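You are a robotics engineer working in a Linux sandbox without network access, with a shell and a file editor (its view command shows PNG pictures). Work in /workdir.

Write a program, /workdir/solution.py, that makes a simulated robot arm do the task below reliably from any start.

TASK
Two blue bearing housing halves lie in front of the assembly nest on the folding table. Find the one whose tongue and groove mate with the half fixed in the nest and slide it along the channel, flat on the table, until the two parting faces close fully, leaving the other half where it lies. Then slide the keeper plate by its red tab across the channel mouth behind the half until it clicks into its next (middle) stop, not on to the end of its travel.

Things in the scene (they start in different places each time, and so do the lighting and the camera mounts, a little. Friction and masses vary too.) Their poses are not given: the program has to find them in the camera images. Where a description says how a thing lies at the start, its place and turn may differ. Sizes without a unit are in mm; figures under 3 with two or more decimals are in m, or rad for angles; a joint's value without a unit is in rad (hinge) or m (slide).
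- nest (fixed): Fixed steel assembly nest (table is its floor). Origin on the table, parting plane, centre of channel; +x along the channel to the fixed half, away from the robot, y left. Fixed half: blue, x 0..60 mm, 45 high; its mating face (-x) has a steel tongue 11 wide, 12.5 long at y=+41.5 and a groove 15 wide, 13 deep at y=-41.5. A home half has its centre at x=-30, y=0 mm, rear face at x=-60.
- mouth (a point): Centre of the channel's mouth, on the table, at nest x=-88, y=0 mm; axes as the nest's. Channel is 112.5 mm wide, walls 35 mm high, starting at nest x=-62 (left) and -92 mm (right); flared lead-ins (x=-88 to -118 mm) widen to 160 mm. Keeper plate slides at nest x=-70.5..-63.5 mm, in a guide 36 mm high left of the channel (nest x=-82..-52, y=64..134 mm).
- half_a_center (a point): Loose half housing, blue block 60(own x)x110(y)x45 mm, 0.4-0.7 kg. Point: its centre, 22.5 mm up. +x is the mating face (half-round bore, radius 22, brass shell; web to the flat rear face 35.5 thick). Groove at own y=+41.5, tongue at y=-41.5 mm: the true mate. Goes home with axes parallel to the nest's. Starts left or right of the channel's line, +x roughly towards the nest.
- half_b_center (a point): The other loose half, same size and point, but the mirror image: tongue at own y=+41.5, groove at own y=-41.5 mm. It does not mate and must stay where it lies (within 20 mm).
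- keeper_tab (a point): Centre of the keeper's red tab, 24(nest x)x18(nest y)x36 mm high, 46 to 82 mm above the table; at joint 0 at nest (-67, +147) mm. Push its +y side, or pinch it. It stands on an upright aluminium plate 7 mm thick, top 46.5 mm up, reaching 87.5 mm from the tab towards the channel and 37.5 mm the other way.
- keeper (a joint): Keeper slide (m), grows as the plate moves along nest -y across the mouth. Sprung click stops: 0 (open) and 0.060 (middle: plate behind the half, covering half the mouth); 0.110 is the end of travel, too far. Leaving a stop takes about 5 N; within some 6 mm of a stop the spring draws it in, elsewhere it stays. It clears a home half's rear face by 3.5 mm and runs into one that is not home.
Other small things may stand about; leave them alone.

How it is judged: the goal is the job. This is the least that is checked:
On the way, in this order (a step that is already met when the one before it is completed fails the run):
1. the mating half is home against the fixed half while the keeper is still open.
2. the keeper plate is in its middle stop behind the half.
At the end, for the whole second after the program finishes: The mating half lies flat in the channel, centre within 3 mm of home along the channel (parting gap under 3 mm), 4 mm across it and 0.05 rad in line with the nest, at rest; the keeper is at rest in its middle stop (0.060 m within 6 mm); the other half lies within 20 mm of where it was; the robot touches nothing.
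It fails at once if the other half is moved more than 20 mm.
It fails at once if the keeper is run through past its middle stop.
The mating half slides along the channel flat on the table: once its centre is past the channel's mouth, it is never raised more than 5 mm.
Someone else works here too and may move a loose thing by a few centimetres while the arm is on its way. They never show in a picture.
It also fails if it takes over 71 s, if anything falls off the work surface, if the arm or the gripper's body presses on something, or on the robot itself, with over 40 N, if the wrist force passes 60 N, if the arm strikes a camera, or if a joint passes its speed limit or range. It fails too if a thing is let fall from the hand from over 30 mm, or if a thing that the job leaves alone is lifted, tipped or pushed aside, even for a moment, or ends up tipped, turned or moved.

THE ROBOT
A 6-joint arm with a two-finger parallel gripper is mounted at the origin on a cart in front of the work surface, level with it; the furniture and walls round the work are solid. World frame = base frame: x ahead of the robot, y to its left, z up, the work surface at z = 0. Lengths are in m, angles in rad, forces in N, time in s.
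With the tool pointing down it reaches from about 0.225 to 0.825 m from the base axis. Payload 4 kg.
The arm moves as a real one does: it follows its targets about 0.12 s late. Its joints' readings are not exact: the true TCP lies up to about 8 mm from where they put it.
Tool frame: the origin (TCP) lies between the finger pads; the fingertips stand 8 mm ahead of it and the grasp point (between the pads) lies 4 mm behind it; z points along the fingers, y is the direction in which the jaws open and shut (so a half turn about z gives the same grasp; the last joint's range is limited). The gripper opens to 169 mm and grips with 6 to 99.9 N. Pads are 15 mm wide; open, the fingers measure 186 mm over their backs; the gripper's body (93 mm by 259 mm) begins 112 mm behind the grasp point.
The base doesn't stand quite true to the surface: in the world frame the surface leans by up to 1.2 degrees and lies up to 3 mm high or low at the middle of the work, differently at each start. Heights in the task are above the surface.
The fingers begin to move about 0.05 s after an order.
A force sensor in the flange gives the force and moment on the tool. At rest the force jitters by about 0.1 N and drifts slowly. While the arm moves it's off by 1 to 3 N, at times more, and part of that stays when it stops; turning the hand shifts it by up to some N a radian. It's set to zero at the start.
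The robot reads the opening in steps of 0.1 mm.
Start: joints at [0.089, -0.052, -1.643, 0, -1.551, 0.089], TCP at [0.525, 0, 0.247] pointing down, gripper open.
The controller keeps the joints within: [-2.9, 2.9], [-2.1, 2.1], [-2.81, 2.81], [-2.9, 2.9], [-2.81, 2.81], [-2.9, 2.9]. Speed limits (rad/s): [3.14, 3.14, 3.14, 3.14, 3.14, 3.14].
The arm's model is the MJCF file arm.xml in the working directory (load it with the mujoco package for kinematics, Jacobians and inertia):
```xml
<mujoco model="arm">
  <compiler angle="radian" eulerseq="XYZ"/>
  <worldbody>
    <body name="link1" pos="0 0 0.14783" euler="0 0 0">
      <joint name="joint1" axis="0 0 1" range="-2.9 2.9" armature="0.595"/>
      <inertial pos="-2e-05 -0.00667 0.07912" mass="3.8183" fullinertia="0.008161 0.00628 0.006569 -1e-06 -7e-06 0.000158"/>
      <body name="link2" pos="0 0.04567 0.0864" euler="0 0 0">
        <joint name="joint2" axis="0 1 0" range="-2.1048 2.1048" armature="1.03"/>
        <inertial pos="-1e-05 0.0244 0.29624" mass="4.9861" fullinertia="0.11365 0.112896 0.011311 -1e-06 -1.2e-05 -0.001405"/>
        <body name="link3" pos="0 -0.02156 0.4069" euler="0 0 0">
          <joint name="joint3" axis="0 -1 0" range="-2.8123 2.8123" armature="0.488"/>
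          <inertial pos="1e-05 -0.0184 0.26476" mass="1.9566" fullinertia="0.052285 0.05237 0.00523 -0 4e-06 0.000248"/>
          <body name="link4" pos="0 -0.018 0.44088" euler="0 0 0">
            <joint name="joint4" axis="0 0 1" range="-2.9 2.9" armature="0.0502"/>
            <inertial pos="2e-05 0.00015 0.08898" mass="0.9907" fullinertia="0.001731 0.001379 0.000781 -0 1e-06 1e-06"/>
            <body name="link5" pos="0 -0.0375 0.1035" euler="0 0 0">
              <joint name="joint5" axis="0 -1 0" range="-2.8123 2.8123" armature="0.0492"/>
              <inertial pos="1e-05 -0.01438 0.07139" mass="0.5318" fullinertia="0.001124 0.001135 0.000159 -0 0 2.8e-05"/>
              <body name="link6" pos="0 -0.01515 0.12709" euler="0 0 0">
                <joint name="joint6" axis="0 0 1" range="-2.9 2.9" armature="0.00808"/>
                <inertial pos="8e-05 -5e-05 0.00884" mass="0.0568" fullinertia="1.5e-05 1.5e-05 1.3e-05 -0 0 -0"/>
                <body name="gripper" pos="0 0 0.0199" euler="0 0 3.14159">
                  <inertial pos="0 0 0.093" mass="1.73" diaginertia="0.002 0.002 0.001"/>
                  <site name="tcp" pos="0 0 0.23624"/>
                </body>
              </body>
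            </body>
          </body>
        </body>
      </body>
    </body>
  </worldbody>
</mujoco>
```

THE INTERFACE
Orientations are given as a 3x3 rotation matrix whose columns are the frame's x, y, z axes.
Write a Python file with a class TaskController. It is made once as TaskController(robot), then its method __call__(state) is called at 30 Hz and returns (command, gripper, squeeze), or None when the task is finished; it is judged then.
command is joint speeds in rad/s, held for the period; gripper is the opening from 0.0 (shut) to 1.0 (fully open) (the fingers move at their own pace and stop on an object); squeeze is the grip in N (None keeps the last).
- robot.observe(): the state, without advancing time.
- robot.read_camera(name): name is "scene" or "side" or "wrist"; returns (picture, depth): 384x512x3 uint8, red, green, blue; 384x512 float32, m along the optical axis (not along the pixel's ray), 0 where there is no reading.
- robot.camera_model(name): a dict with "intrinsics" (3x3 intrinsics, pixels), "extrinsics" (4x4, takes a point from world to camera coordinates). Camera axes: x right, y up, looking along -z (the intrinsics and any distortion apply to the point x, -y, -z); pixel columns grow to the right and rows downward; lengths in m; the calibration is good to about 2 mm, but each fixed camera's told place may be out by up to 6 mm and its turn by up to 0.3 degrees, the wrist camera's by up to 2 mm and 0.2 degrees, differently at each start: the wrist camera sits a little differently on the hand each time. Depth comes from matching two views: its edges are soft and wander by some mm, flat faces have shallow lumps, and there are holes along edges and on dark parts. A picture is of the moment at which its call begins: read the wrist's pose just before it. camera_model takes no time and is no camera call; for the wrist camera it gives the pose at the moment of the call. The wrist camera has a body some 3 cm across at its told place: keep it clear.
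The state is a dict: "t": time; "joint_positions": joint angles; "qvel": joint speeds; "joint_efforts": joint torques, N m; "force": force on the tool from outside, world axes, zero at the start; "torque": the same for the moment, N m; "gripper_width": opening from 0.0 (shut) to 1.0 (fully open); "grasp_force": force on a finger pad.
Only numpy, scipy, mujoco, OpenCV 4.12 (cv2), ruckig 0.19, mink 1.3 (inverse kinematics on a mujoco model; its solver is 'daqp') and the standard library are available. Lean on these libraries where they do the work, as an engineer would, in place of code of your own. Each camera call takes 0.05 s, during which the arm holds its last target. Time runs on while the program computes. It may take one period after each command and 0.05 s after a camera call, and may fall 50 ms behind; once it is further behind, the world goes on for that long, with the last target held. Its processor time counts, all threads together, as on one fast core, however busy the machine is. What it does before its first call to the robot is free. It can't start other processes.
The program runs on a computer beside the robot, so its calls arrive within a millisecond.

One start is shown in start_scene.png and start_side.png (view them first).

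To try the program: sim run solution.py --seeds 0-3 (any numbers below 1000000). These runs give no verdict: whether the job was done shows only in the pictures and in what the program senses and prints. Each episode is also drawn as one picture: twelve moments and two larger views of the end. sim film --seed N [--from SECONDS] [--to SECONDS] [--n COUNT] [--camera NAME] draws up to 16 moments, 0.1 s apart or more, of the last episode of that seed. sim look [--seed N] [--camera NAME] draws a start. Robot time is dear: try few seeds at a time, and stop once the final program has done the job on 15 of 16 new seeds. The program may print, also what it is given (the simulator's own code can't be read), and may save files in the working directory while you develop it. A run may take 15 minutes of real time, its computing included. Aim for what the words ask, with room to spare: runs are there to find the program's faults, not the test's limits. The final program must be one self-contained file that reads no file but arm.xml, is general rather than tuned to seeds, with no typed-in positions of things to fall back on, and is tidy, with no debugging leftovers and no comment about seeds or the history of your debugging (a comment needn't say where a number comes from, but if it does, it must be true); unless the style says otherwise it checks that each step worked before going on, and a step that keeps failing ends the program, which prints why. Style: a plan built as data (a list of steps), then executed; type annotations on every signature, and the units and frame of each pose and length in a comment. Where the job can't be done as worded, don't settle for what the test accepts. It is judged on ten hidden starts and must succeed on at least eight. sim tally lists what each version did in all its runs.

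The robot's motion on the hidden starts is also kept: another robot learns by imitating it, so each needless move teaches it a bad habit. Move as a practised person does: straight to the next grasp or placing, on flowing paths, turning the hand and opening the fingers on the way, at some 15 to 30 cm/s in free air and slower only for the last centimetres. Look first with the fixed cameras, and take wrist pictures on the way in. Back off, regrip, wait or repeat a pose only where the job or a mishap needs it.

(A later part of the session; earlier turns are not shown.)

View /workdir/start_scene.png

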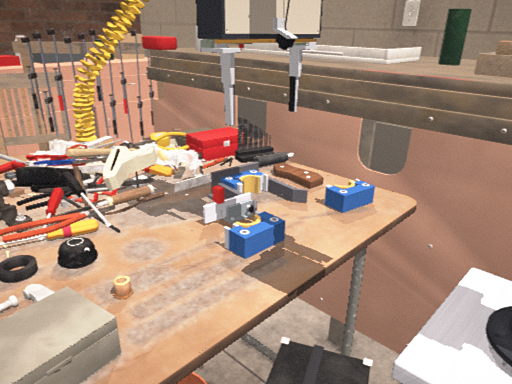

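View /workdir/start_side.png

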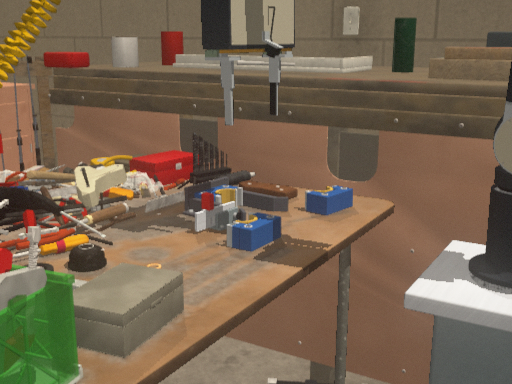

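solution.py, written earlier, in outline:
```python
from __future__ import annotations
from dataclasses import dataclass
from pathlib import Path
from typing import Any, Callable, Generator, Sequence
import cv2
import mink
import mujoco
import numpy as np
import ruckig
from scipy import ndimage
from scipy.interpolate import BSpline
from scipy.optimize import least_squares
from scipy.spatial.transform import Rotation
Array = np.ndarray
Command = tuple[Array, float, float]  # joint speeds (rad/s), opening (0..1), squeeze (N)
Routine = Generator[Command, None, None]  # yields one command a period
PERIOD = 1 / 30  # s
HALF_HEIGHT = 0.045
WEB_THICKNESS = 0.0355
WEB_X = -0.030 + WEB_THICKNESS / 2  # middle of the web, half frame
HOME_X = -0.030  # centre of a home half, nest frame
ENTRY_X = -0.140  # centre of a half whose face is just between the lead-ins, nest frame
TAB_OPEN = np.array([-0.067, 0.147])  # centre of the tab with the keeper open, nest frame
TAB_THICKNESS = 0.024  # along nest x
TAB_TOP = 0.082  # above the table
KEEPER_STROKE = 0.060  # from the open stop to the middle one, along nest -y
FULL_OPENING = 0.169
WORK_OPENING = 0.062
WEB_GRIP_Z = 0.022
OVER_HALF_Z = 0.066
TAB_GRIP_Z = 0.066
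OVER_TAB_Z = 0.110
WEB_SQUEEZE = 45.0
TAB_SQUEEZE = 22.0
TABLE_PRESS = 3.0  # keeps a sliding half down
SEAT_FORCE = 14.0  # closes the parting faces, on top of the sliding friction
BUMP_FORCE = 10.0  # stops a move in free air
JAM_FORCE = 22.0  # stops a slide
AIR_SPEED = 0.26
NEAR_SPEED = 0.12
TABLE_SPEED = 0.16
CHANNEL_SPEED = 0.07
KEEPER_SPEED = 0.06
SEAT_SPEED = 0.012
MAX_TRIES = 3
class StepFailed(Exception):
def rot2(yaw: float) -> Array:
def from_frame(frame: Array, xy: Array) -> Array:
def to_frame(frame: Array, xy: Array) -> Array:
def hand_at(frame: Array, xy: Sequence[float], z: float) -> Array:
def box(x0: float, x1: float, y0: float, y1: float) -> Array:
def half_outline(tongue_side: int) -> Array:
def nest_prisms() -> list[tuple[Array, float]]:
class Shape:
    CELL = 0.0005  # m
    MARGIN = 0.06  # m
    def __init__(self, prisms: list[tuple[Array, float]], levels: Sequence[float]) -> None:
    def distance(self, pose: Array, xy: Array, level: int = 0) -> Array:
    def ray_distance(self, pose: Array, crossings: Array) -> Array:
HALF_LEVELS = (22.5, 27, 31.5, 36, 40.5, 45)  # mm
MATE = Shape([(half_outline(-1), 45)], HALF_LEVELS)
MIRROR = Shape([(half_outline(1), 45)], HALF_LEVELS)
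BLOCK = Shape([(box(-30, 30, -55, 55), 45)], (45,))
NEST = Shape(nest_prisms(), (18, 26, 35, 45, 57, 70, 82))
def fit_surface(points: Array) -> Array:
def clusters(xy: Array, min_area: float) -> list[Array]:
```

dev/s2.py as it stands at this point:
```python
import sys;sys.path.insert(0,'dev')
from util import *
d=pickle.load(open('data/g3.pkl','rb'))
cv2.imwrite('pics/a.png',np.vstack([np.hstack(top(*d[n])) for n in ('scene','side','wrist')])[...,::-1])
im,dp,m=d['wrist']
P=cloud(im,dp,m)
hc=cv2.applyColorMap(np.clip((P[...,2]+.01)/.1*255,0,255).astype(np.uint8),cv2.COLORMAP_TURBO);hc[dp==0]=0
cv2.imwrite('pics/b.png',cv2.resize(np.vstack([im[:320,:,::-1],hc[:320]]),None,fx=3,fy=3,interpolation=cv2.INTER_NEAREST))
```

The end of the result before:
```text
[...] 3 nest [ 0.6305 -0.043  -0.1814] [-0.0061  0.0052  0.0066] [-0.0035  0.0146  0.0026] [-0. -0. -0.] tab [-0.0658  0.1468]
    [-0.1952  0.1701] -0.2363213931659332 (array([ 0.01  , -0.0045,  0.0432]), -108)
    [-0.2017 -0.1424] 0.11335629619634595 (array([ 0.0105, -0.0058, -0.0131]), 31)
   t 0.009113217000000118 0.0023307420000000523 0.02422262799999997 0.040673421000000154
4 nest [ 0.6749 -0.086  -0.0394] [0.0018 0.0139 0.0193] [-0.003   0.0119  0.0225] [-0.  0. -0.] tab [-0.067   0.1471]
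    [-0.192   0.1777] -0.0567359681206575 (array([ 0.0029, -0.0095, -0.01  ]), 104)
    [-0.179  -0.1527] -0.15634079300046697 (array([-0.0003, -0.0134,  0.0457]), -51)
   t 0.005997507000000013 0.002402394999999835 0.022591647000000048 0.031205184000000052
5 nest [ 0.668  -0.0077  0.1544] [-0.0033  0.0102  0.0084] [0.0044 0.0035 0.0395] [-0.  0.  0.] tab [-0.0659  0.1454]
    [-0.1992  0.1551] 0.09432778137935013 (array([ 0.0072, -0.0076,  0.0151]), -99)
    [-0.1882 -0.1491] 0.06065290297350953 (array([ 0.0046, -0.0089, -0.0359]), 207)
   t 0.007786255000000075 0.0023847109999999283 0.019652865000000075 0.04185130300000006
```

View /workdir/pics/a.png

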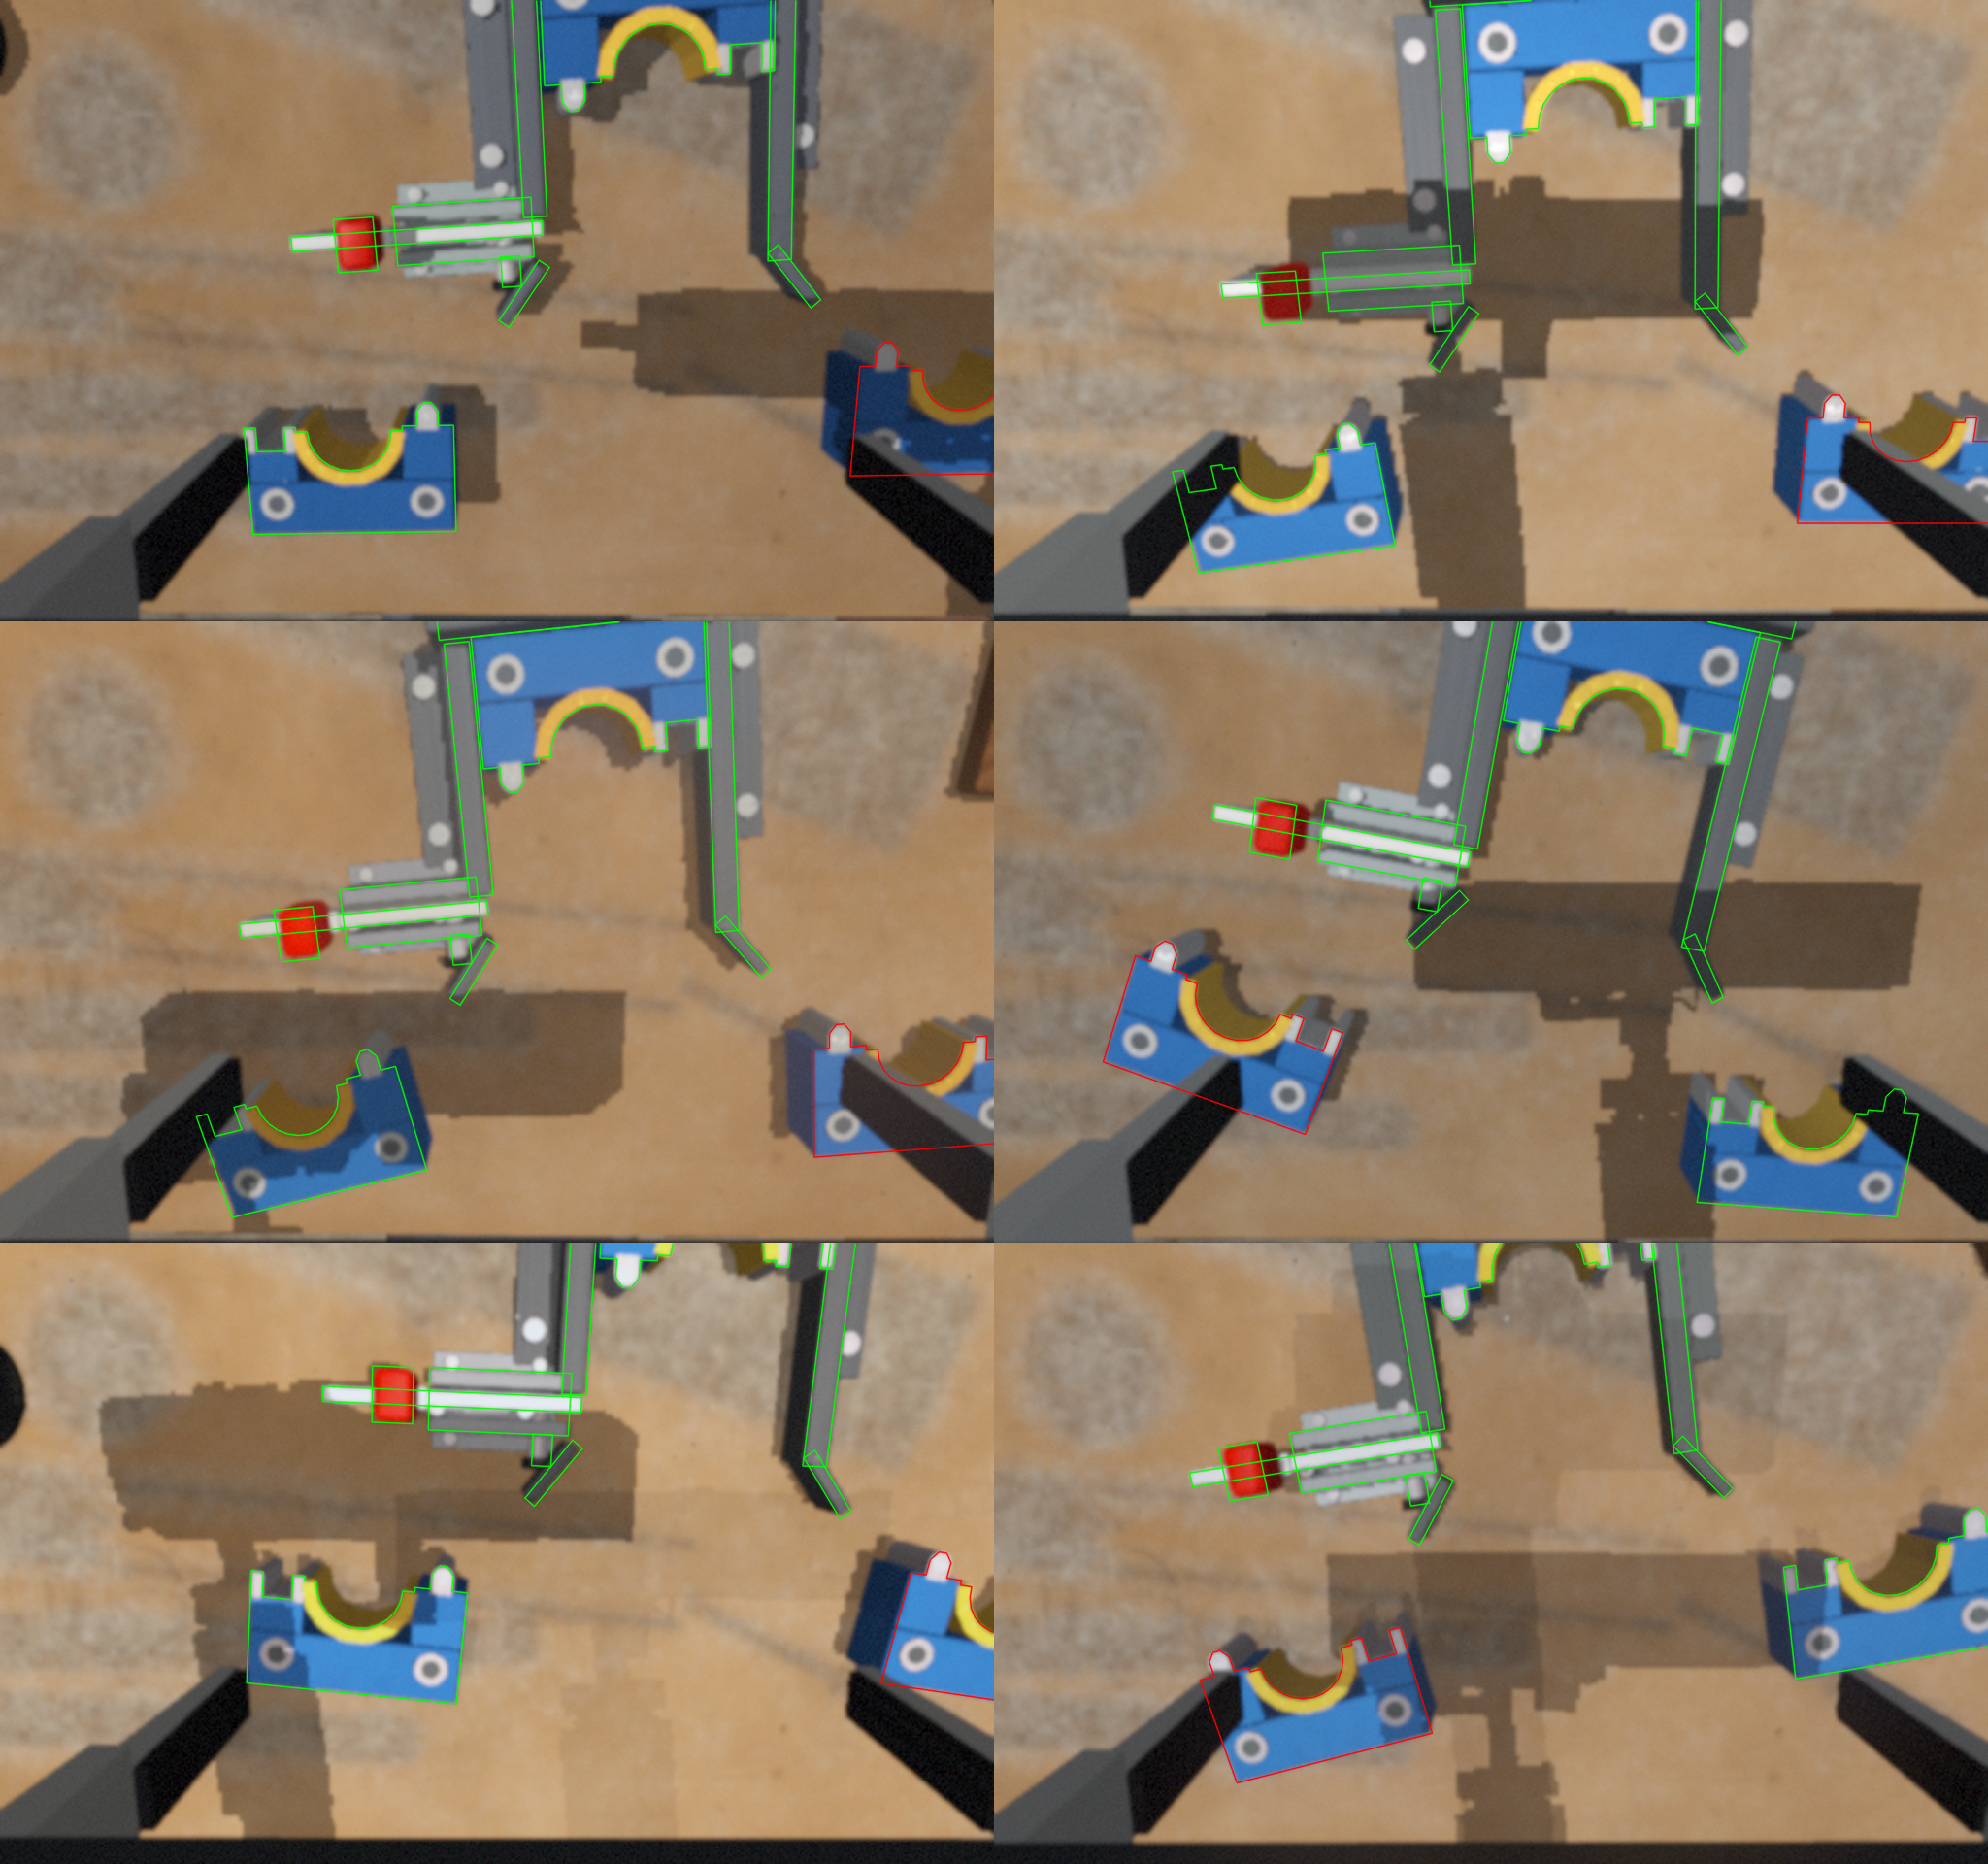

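```bash
cd /workdir; cat >> solution.py <<'E'


# ------------------------------------------------------------------------------------ motion

def spline(controls: Sequence[Array]) -> Array:
    """Poses along the smooth curve that runs from the first control pose to the last."""
    degree = min(2, len(controls) - 1)
    knots = np.r_[[0] * degree, np.linspace(0, 1, len(controls) - degree + 1), [1] * degree]
    return BSpline(knots, np.array(controls), degree)(np.linspace(0, 1, 120))


def plan_slide(half: Array, nest: Array, other: Array) -> Array:
    """Planar poses of a half on a short curve to the entry, clear of the nest and the other half.

    half, nest and other are planar poses in the table frame, as is the result.
    """
    outline = half_outline(-1) / 1000
    rim = np.vstack([np.linspace(a, b, int(np.linalg.norm(b - a) / 0.008) + 1, endpoint=False)
                     for a, b in zip(outline, np.roll(outline, -1, 0))])
    x, y = to_frame(nest, half[:2])
    best, best_cost, best_gap = None, np.inf, 0.0
    for back in np.arange(ENTRY_X - 0.030, ENTRY_X - 0.121, -0.010):
        for swing in (0.5, 1.0):
            poses = spline([half,
                            np.r_[from_frame(nest, (min(x, back), swing * y)), (half[2] + nest[2]) / 2],
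                            np.r_[from_frame(nest, (back, 0)), nest[2]],
                            np.r_[from_frame(nest, (ENTRY_X, 0)), nest[2]]])
            swept = np.vstack([from_frame(pose, rim) for pose in poses[5::6]])
            gap = min(NEST.distance(nest, swept).min(), MIRROR.distance(other, swept).min())
            cost = np.linalg.norm(np.diff(poses[:, :2], axis=0), axis=1).sum() + 20 * max(0.012 - gap, 0)
            if cost < best_cost:
                best, best_cost, best_gap = poses, cost, gap
    if best_gap < 0.002:
        raise StepFailed("there is no free way for the half to the channel's mouth")
    return best


class Move:
    """Times a path of hand poses, and blends in corrections to it while it is under way."""

    TURN_RADIUS = 0.11  # m of path that a rad of yaw counts as
    BRAKING = 0.45  # m/s^2, ahead of a slower stretch

    def __init__(self, poses: Array, speed: float, slow: Sequence[tuple[float, float]] = ()) -> None:
        """speed is in m/s; slow lists (m before the path's end, m/s from there on)."""
        steps = np.linalg.norm(np.diff(poses, axis=0) * [1, 1, 1, self.TURN_RADIUS], axis=1)
        self.poses, self.stations = poses, np.r_[0, np.cumsum(steps)]
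        self.length = self.stations[-1]  # m
        self.speed, self.slow = speed, slow
        self.stop_short = 0.0  # m before the end at which to halt for now
        self.correction = np.zeros(4)  # added to the path's hand poses
        self.done = False
        self.timer = ruckig.Ruckig(5, PERIOD)  # the distance along the path, then the correction
        self.now, self.next = ruckig.InputParameter(5), ruckig.OutputParameter(5)
        self.now.synchronization = ruckig.Synchronization.No
        self.now.max_acceleration = [0.8, 0.6, 0.6, 0.6, 5.0]
        self.now.max_jerk = [6.0, 5.0, 5.0, 5.0, 40.0]

    @property
    def remaining(self) -> float:
        """The length of path (m) still ahead."""
        return self.length - self.now.current_position[0]

    @property
    def pending(self) -> float:
        """The length (m) of the correction that is not yet blended in."""
        left = self.correction - self.now.current_position[1:]
        return float(np.linalg.norm(left * [1, 1, 1, 0.04]))

    def advance(self) -> Array:
        """The hand pose one period on."""
        limit = min([self.speed] + [np.sqrt(v ** 2 + 2 * self.BRAKING * max(self.remaining - v * 0.1 - d, 0))
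                                    for d, v in self.slow])
        self.now.max_velocity = [limit, 0.15, 0.15, 0.15, 1.0]
        self.now.target_position = [max(self.length - self.stop_short, 0.0), *self.correction]
        arrived = self.timer.update(self.now, self.next) == ruckig.Result.Finished
        self.next.pass_to_input(self.now)
        self.done = arrived and self.stop_short == 0
        station, *correction = self.now.current_position
        return np.array([np.interp(station, self.stations, axis) for axis in self.poses.T]) + correction


class Arm:
    """Turns hand poses into joint speeds, and gives the readings in the table frame."""

    JOINT_SPEED = 2.6  # rad/s

    def __init__(self) -> None:
        self.model = mujoco.MjModel.from_xml_path("arm.xml")
        self.commanded = mink.Configuration(self.model)
        self.measured = mink.Configuration(self.model)
        self.task = mink.FrameTask("tcp", "site", position_cost=1.0, orientation_cost=0.3)
        self.limits = [mink.ConfigurationLimit(self.model, min_distance_from_limits=0.03)]
        self.state: dict[str, Any] = {}
        self.table = np.eye(4)  # pose of the table frame in the world
        self.goal = np.zeros(4)  # the hand pose last commanded
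        self.lean = np.zeros(3)  # rad, rotation vector by which the hand is not yet square to the table
        self.force_zero = np.zeros(3)  # N, world
        self.opening = FULL_OPENING  # m, commanded
        self.squeeze = WEB_SQUEEZE  # N

    def sense(self, state: dict[str, Any]) -> None:
        """Take in the robot's latest state."""
        if not self.state:
            self.commanded.update(state["joint_positions"])
        self.state = state
        self.measured.update(state["joint_positions"])

    def set_table(self, table: Array) -> None:
        """Work from now on in the table frame at this 4x4 world pose; the arm must be at rest."""
        self.table = table
        self.goal = self.hand
        self.lean = Rotation.from_matrix(self.tool()[:3, :3] @ self.upright(self.goal[3]).T).as_rotvec()

    @staticmethod
    def upright(yaw: float) -> Array:
        """The tool's axes (table frame) with the fingers down and the camera left of the jaw line."""
        c, s = np.cos(yaw), np.sin(yaw)
        return np.array([[-s, c, 0], [c, s, 0], [0, 0, -1]])

    def tool(self) -> Array:
        """The measured 4x4 pose of the tool in the table frame."""
        return np.linalg.solve(self.table, self.measured.get_transform_frame_to_world("tcp", "site").as_matrix())

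    @property
    def hand(self) -> Array:
        """The measured hand pose."""
        tool = self.tool()
        return np.r_[tool[:3, 3], np.arctan2(tool[1, 1], tool[0, 1])]

    @property
    def width(self) -> float:
        """The measured opening, m."""
        return self.state["gripper_width"] * FULL_OPENING

    def zero_force(self) -> None:
        """Count forces from the present reading."""
        self.force_zero = np.array(self.state["force"])

    def force(self, frame: Array) -> Array:
        """The force on the tool (N) along the axes of the frame at a planar pose."""
        force = (self.state["force"] - self.force_zero) @ self.table[:3, :3]
        return np.r_[force[:2] @ rot2(frame[2]), force[2]]

    def go(self, goal: Array) -> Command:
        """The command that brings the arm's target to a hand pose in one period."""
        self.goal = np.array(goal)
        self.lean *= 0.88
        tool = np.eye(4)
        tool[:3, :3] = Rotation.from_rotvec(self.lean).as_matrix() @ self.upright(goal[3])
        tool[:3, 3] = goal[:3]
        self.task.set_target(mink.SE3.from_matrix(self.table @ tool))
        before = self.commanded.q
        for _ in range(2):
            step = mink.solve_ik(self.commanded, [self.task], PERIOD, "daqp", 1e-6, limits=self.limits)
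            self.commanded.integrate_inplace(step, PERIOD)
        speeds = (self.commanded.q - before) / PERIOD
        speeds /= max(1.0, np.abs(speeds).max() / self.JOINT_SPEED)
        self.commanded.update(before + speeds * PERIOD)
        return speeds, self.opening / FULL_OPENING, self.squeeze


# -------------------------------------------------------------------------------------- task

@dataclass(frozen=True)
class Step:
    """One entry of the plan. Its action raises StepFailed unless it senses the right result."""

    name: str
    action: Callable[[], Routine]
    retry_from: str  # the step at which to pick up again, once the hand is clear


class TaskController:
    """Runs the plan, one command a call."""

    def __init__(self, robot: Any) -> None:
        cv2.setNumThreads(1)
        self.robot = robot
        self.arm = Arm()
        self.nest = np.zeros(3)  # planar poses, table frame
        self.half = np.zeros(3)
        self.other = np.zeros(3)
        self.tab = TAB_OPEN  # m, nest frame
        self.routine = self.execute([
            Step("survey", self.survey, "survey"),
            Step("reach the half", self.reach_half, "reach the half"),
            Step("grip the half", self.grip_half, "reach the half"),
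            Step("slide the half home", self.slide_half, "reach the half"),
            Step("reach the tab", self.reach_tab, "reach the tab"),
            Step("pinch the tab", self.pinch_tab, "reach the tab"),
            Step("slide the keeper", self.slide_keeper, "reach the tab"),
            Step("withdraw and inspect", self.inspect, "reach the tab"),
        ])

    def __call__(self, state: dict[str, Any]) -> Command | None:
        self.arm.sense(state)
        return next(self.routine, None)

    def execute(self, plan: list[Step]) -> Routine:
        """Carry out the steps in order; after a failure clear the hand and retry, or give up."""
        names = [step.name for step in plan]
        failures = dict.fromkeys(names, 0)
        index = 0
        while index < len(plan):
            step = plan[index]
            try:
                yield from step.action()
                index += 1
            except StepFailed as reason:
                failures[step.name] += 1
                print(f"'{step.name}' failed at {self.arm.state['t']:.1f} s: {reason}")
                yield from self.clear_hand()
                if failures[step.name] >= MAX_TRIES:
                    print(f"Giving up: '{step.name}' failed {MAX_TRIES} times.")
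                    return
                index = names.index(step.retry_from)
        print("Done: the half is home and the keeper is in its middle stop.")

    # Helpers.

    def look(self) -> View:
        """A wrist picture without the gripper in it."""
        self.arm.sense(self.robot.observe())
        view = View(self.robot, "wrist", self.arm.table)
        view.hide_hand(self.arm.hand, self.arm.width)
        return view

    def guard(self, limit: float, what: str) -> None:
        """Fail the step if the force on the tool is over the limit (N)."""
        force = np.linalg.norm(self.arm.force(self.nest))
        if force > limit:
            raise StepFailed(f"{what} ({force:.0f} N)")

    def pinch(self, thickness: float, squeeze: float) -> Routine:
        """Close the fingers with squeeze (N) on what should be thickness (m) thick."""
        arm = self.arm
        arm.opening, arm.squeeze = 0.0, squeeze
        previous = np.inf
        for _ in range(45):
            yield arm.go(arm.goal)
            if arm.state["grasp_force"] > 0.6 * squeeze and previous - arm.width < 0.0002:
                break
            previous = arm.width
        if abs(arm.width - thickness) > 0.004:
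            raise StepFailed(f"the fingers closed to {arm.width * 1000:.1f} mm, not {thickness * 1000:.1f}")

    def let_go(self) -> Routine:
        """Open the fingers until they are off what they held."""
        arm = self.arm
        free = min(arm.width + 0.008, WORK_OPENING - 0.002)
        arm.opening = WORK_OPENING
        for _ in range(30):
            if arm.width >= free:
                return
            yield arm.go(arm.goal)

    def clear_hand(self) -> Routine:
        """Take the load off the arm, let go and rise above everything."""
        arm = self.arm
        if arm.goal.any():
            yield arm.go(arm.hand)
            yield from self.let_go()
            move = Move(spline([arm.goal, np.r_[arm.goal[:2], max(arm.goal[2], 0.15), arm.goal[3]]]), AIR_SPEED)
            while not move.done:
                yield arm.go(move.advance())

    # Steps.

    def survey(self) -> Routine:
        """Find the table, the nest and both halves, and decide which half is the mate."""
        arm = self.arm
        view = View(self.robot, "scene", arm.table)
        nest, halves = rough_layout(view)
        arm.set_table(table_frame(View(self.robot, "wrist", np.eye(4)).surface))
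        view = self.look()
        self.nest = find_nest(view, nest)
        (first, first_vote), (second, second_vote) = [find_half(view, h) or (h, 0) for h in halves]
        self.half, self.other = (first, second) if first_vote >= second_vote else (second, first)
        yield arm.go(arm.goal)

    def reach_half(self) -> Routine:
        """Swing down astride the half's web, following the half in wrist pictures on the way."""
        arm = self.arm
        arm.opening = WORK_OPENING
        grip = hand_at(self.half, (WEB_X, 0), WEB_GRIP_Z)
        above = [np.r_[grip[:2], z, grip[3]] for z in (0.150, 0.080)]
        move = Move(spline([arm.goal, *above, grip]), AIR_SPEED, [(0.040, NEAR_SPEED)])
        looks = [0.16, 0.07]  # m of path left
        while not move.done:
            if looks and move.remaining < looks[0]:
                looks.pop(0)
                found = find_half(self.look(), self.half)
                if found:
                    self.half = found[0]
                    move.correction = hand_at(self.half, (WEB_X, 0), WEB_GRIP_Z) - grip
                arm.zero_force()
            move.stop_short = OVER_HALF_Z - WEB_GRIP_Z if move.pending > 0.004 else 0.0
            if not looks:
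                self.guard(BUMP_FORCE, "the fingers met something on the way down")
            yield arm.go(move.advance())

    def grip_half(self) -> Routine:
        """Pinch the web."""
        yield from self.pinch(WEB_THICKNESS, WEB_SQUEEZE)

    def slide_half(self) -> Routine:
        """Slide the half over the table, in at the mouth and up against the fixed half."""
        arm = self.arm
        arm.zero_force()
        overshoot = 0.004
        hand = arm.goal
        self.half = np.r_[from_frame(hand[[0, 1, 3]], (-WEB_X, 0)), hand[3]]
        end = np.r_[from_frame(self.nest, (HOME_X + overshoot, 0)), self.nest[2]]
        poses = np.array([hand_at(p, (WEB_X, 0), hand[2]) for p in [*plan_slide(self.half, self.nest, self.other), end]])
        move = Move(poses, TABLE_SPEED, [(0.092 + overshoot, CHANNEL_SPEED), (0.003 + overshoot, SEAT_SPEED)])
        give = np.zeros(3)
        looked = False
        while not move.done:
            force = arm.force(self.nest)
            if not looked and move.remaining < 0.125:
                looked = True
                view = self.look()
                print(find_nest(view, self.nest) - self.nest, to_frame(arm.hand[[0,1,3]], find_half(view, np.r_[from_frame(arm.hand[[0,1,3]], (-WEB_X, 0)), arm.hand[3]])[0][:2]))
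            if move.remaining < 0.003 + overshoot and -force[0] > SEAT_FORCE + 4:
                break
            self.guard(JAM_FORCE + 8, "the half jammed")
            give[2] += 0.0002 * (force[2] - TABLE_PRESS) * PERIOD
            give[1] += 0.0002 * np.sign(force[1]) * max(abs(force[1]) - 3, 0) * PERIOD * (move.remaining < 0.1)
            yield arm.go(move.advance() + np.r_[rot2(self.nest[2]) @ give[:2], give[2], 0])
        print('seat', to_frame(self.nest, arm.hand[:2]) - (HOME_X + WEB_X, 0))
        yield arm.go(arm.goal - np.r_[rot2(self.nest[2]) @ (0.001, 0), 0, 0])

    def reach_tab(self) -> Routine:
        """Let go, and arch over the nest to stand astride the tab."""
        arm = self.arm
        yield from self.let_go()
        grip = hand_at(self.nest, self.tab, TAB_GRIP_Z)
        start = arm.goal
        move = Move(spline([start, np.r_[start[:2], OVER_TAB_Z, start[3]], np.r_[grip[:2], OVER_TAB_Z, grip[3]], grip]), AIR_SPEED)
        looked = False
        while not move.done:
            if not looked and move.remaining < 0.1:
                looked = True
                print('tab', find_tab(self.look(), self.nest))
            yield arm.go(move.advance())

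    def pinch_tab(self) -> Routine:
        """Pinch the tab."""
        yield from self.pinch(TAB_THICKNESS, TAB_SQUEEZE)

    def slide_keeper(self) -> Routine:
        """Carry the tab to the middle stop."""
        arm = self.arm
        arm.zero_force()
        move = Move(spline([arm.goal, arm.goal + np.r_[rot2(self.nest[2]) @ (0, -KEEPER_STROKE), 0, 0]]), KEEPER_SPEED)
        while not move.done:
            self.guard(JAM_FORCE + 8, "the keeper jammed")
            yield arm.go(move.advance())

    def inspect(self) -> Routine:
        """Let go, rise clear and check the result in a wrist picture."""
        arm = self.arm
        for _ in range(3):
            yield arm.go(arm.goal)
        yield from self.clear_hand()
        print('tab', find_tab(self.look(), self.nest))
E
cat > dev/wrap.py <<'E'
import sys,pickle,os,time,types,numpy as np
np.set_printoptions(precision=4,suppress=True)
S=types.ModuleType('sol');sys.modules['sol']=S;S.__file__='/workdir/solution.py'
exec(compile(open('/workdir/solution.py').read(),'solution.py','exec'),S.__dict__)
class Rob:
    def __init__(s,r):s.r=r;s.pics=[]
    def observe(s):return s.r.observe()
    def camera_model(s,n):s.m=s.r.camera_model(n);return s.m
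    def read_camera(s,n):
        st=s.r.observe();o=s.r.read_camera(n);s.pics.append((n,o[0],o[1],s.m,st));return o
class TaskController:
    def __init__(s,r):s.rob=Rob(r);s.c=S.TaskController(s.rob);s.log=[]
    def __call__(s,st):
        t0=time.process_time();err=None
        try:o=s.c(st)
        except Exception as e:
            import traceback;print(traceback.format_exc());o=None
        a=s.c.arm;g=s.c.routine.gi_yieldfrom
        s.log.append(dict(st=st,cmd=o,goal=a.goal.copy(),hand=a.hand,q=a.commanded.q,step=g.__name__ if g else '',cpu=time.process_time()-t0,nest=s.c.nest.copy(),half=s.c.half.copy(),other=s.c.other.copy()))
        if o is None:
            k=0
            while True:
                try:f=open(f'/workdir/data/r{k}.pkl','xb');break
                except FileExistsError:k+=1
            pickle.dump(dict(log=s.log,pics=s.rob.pics,table=a.table),f);f.close();print('log',k)
        return o
E
cat > dev/plot.py <<'E'
import sys,pickle,numpy as np,cv2
sys.path.insert(0,'.');import solution as S
def load(k):
    d=pickle.load(open(f'data/r{k}.pkl','rb'));L=d['log'];N=L[-1]['nest']
    t=np.array([l['st']['t'] for l in L]);f=lambda a:np.c_[S.to_frame(N,a[:,:2])*1e3,a[:,2]*1e3,np.degrees(a[:,3]-N[2])]
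    G=f(np.array([l['goal'] for l in L]));H=f(np.array([l['hand'] for l in L]))
    F=np.array([l['st']['force'] for l in L]);F[:,:2]=F[:,:2]@S.rot2(N[2])
    return d,L,t,G,H,F
def panel(t,Y,name,L,W=1500,Hh=190):
    im=np.full((Hh,W,3),255,np.uint8);Y=np.array(Y).reshape(len(t),-1);lo,hi=Y.min(),Y.max()+1e-9
    X=50+(t/t[-1])*(W-60);yy=lambda v:Hh-12-(v-lo)/(hi-lo)*(Hh-24)
    for v in np.linspace(lo,hi,5):cv2.line(im,(50,int(yy(v))),(W,int(yy(v))),(225,)*3);cv2.putText(im,f'{v:.3g}',(0,int(yy(v))+4),0,.4,(0,0,0))
    for s in range(int(t[-1])+1):cv2.putText(im,str(s),(int(50+s/t[-1]*(W-60)),Hh-1),0,.4,(0,0,0))
    for i in range(1,len(L)):
        if L[i]['step']!=L[i-1]['step']:cv2.line(im,(int(X[i]),0),(int(X[i]),Hh),(170,)*3)
    for j in range(Y.shape[1]):cv2.polylines(im,[np.c_[X,yy(Y[:,j])].astype(np.int32)],False,[(0,0,255),(0,160,0),(255,0,0),(0,0,0),(0,160,200),(200,0,200)][j],1,cv2.LINE_AA)
    cv2.putText(im,name,(60,14),0,.5,(0,0,0));return im
if __name__=='__main__':
    d,L,t,G,H,F=load(sys.argv[1])
    v=np.r_[0,np.linalg.norm(np.diff(H[:,:3],axis=0),axis=1)/np.diff(t)]
    P=[(H,'hand'),(v,'speed'),(np.clip(G-H,-3,3),'goal-hand'),(F,'force'),([l['st']['torque'] for l in L],'torque'),([[l['st']['gripper_width']*169,l['st']['grasp_force']] for l in L],'width, grasp'),([l['cmd'][0] if l['cmd'] else np.zeros(6) for l in L],'cmd'),(np.c_[np.clip(np.r_[0,np.diff(t)],0,.15),np.clip([l['cpu'] for l in L],0,.15)],'dt cpu')]
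    cv2.imwrite('pics/a.png',np.vstack([panel(t,y,n,L) for y,n in P]))
E
sim run dev/wrap.py --seeds 0; python dev/plot.py 0; ls pics
```

View /workdir/pics/a.png

```text
seed 0: ran (19.26 s, 0.06 s of it while the program computed)
  peaks (forces smoothed over 0.04 s; joint_speed as a share of its limit): {'wrist_N': 32.39, 'joint_speed': 0.56}
  printed:
    [-0.0023  0.0018 -0.0118] [0.0132 0.001 ]
    'slide the half home' failed at 4.6 s: the half jammed (33 N)
    'grip the half' failed at 9.1 s: the fingers closed to 0.5 mm, not 35.5
    'grip the half' failed at 13.0 s: the fingers closed to 0.5 mm, not 35.5
    'grip the half' failed at 16.8 s: the fingers closed to 0.5 mm, not 35.5
    Giving up: 'grip the half' failed 3 times.
    log 0
seed 0 drawn, picture: /workdir/pics/film_7_0.png
1 run
a.png
b.png
film_7_0.png
```

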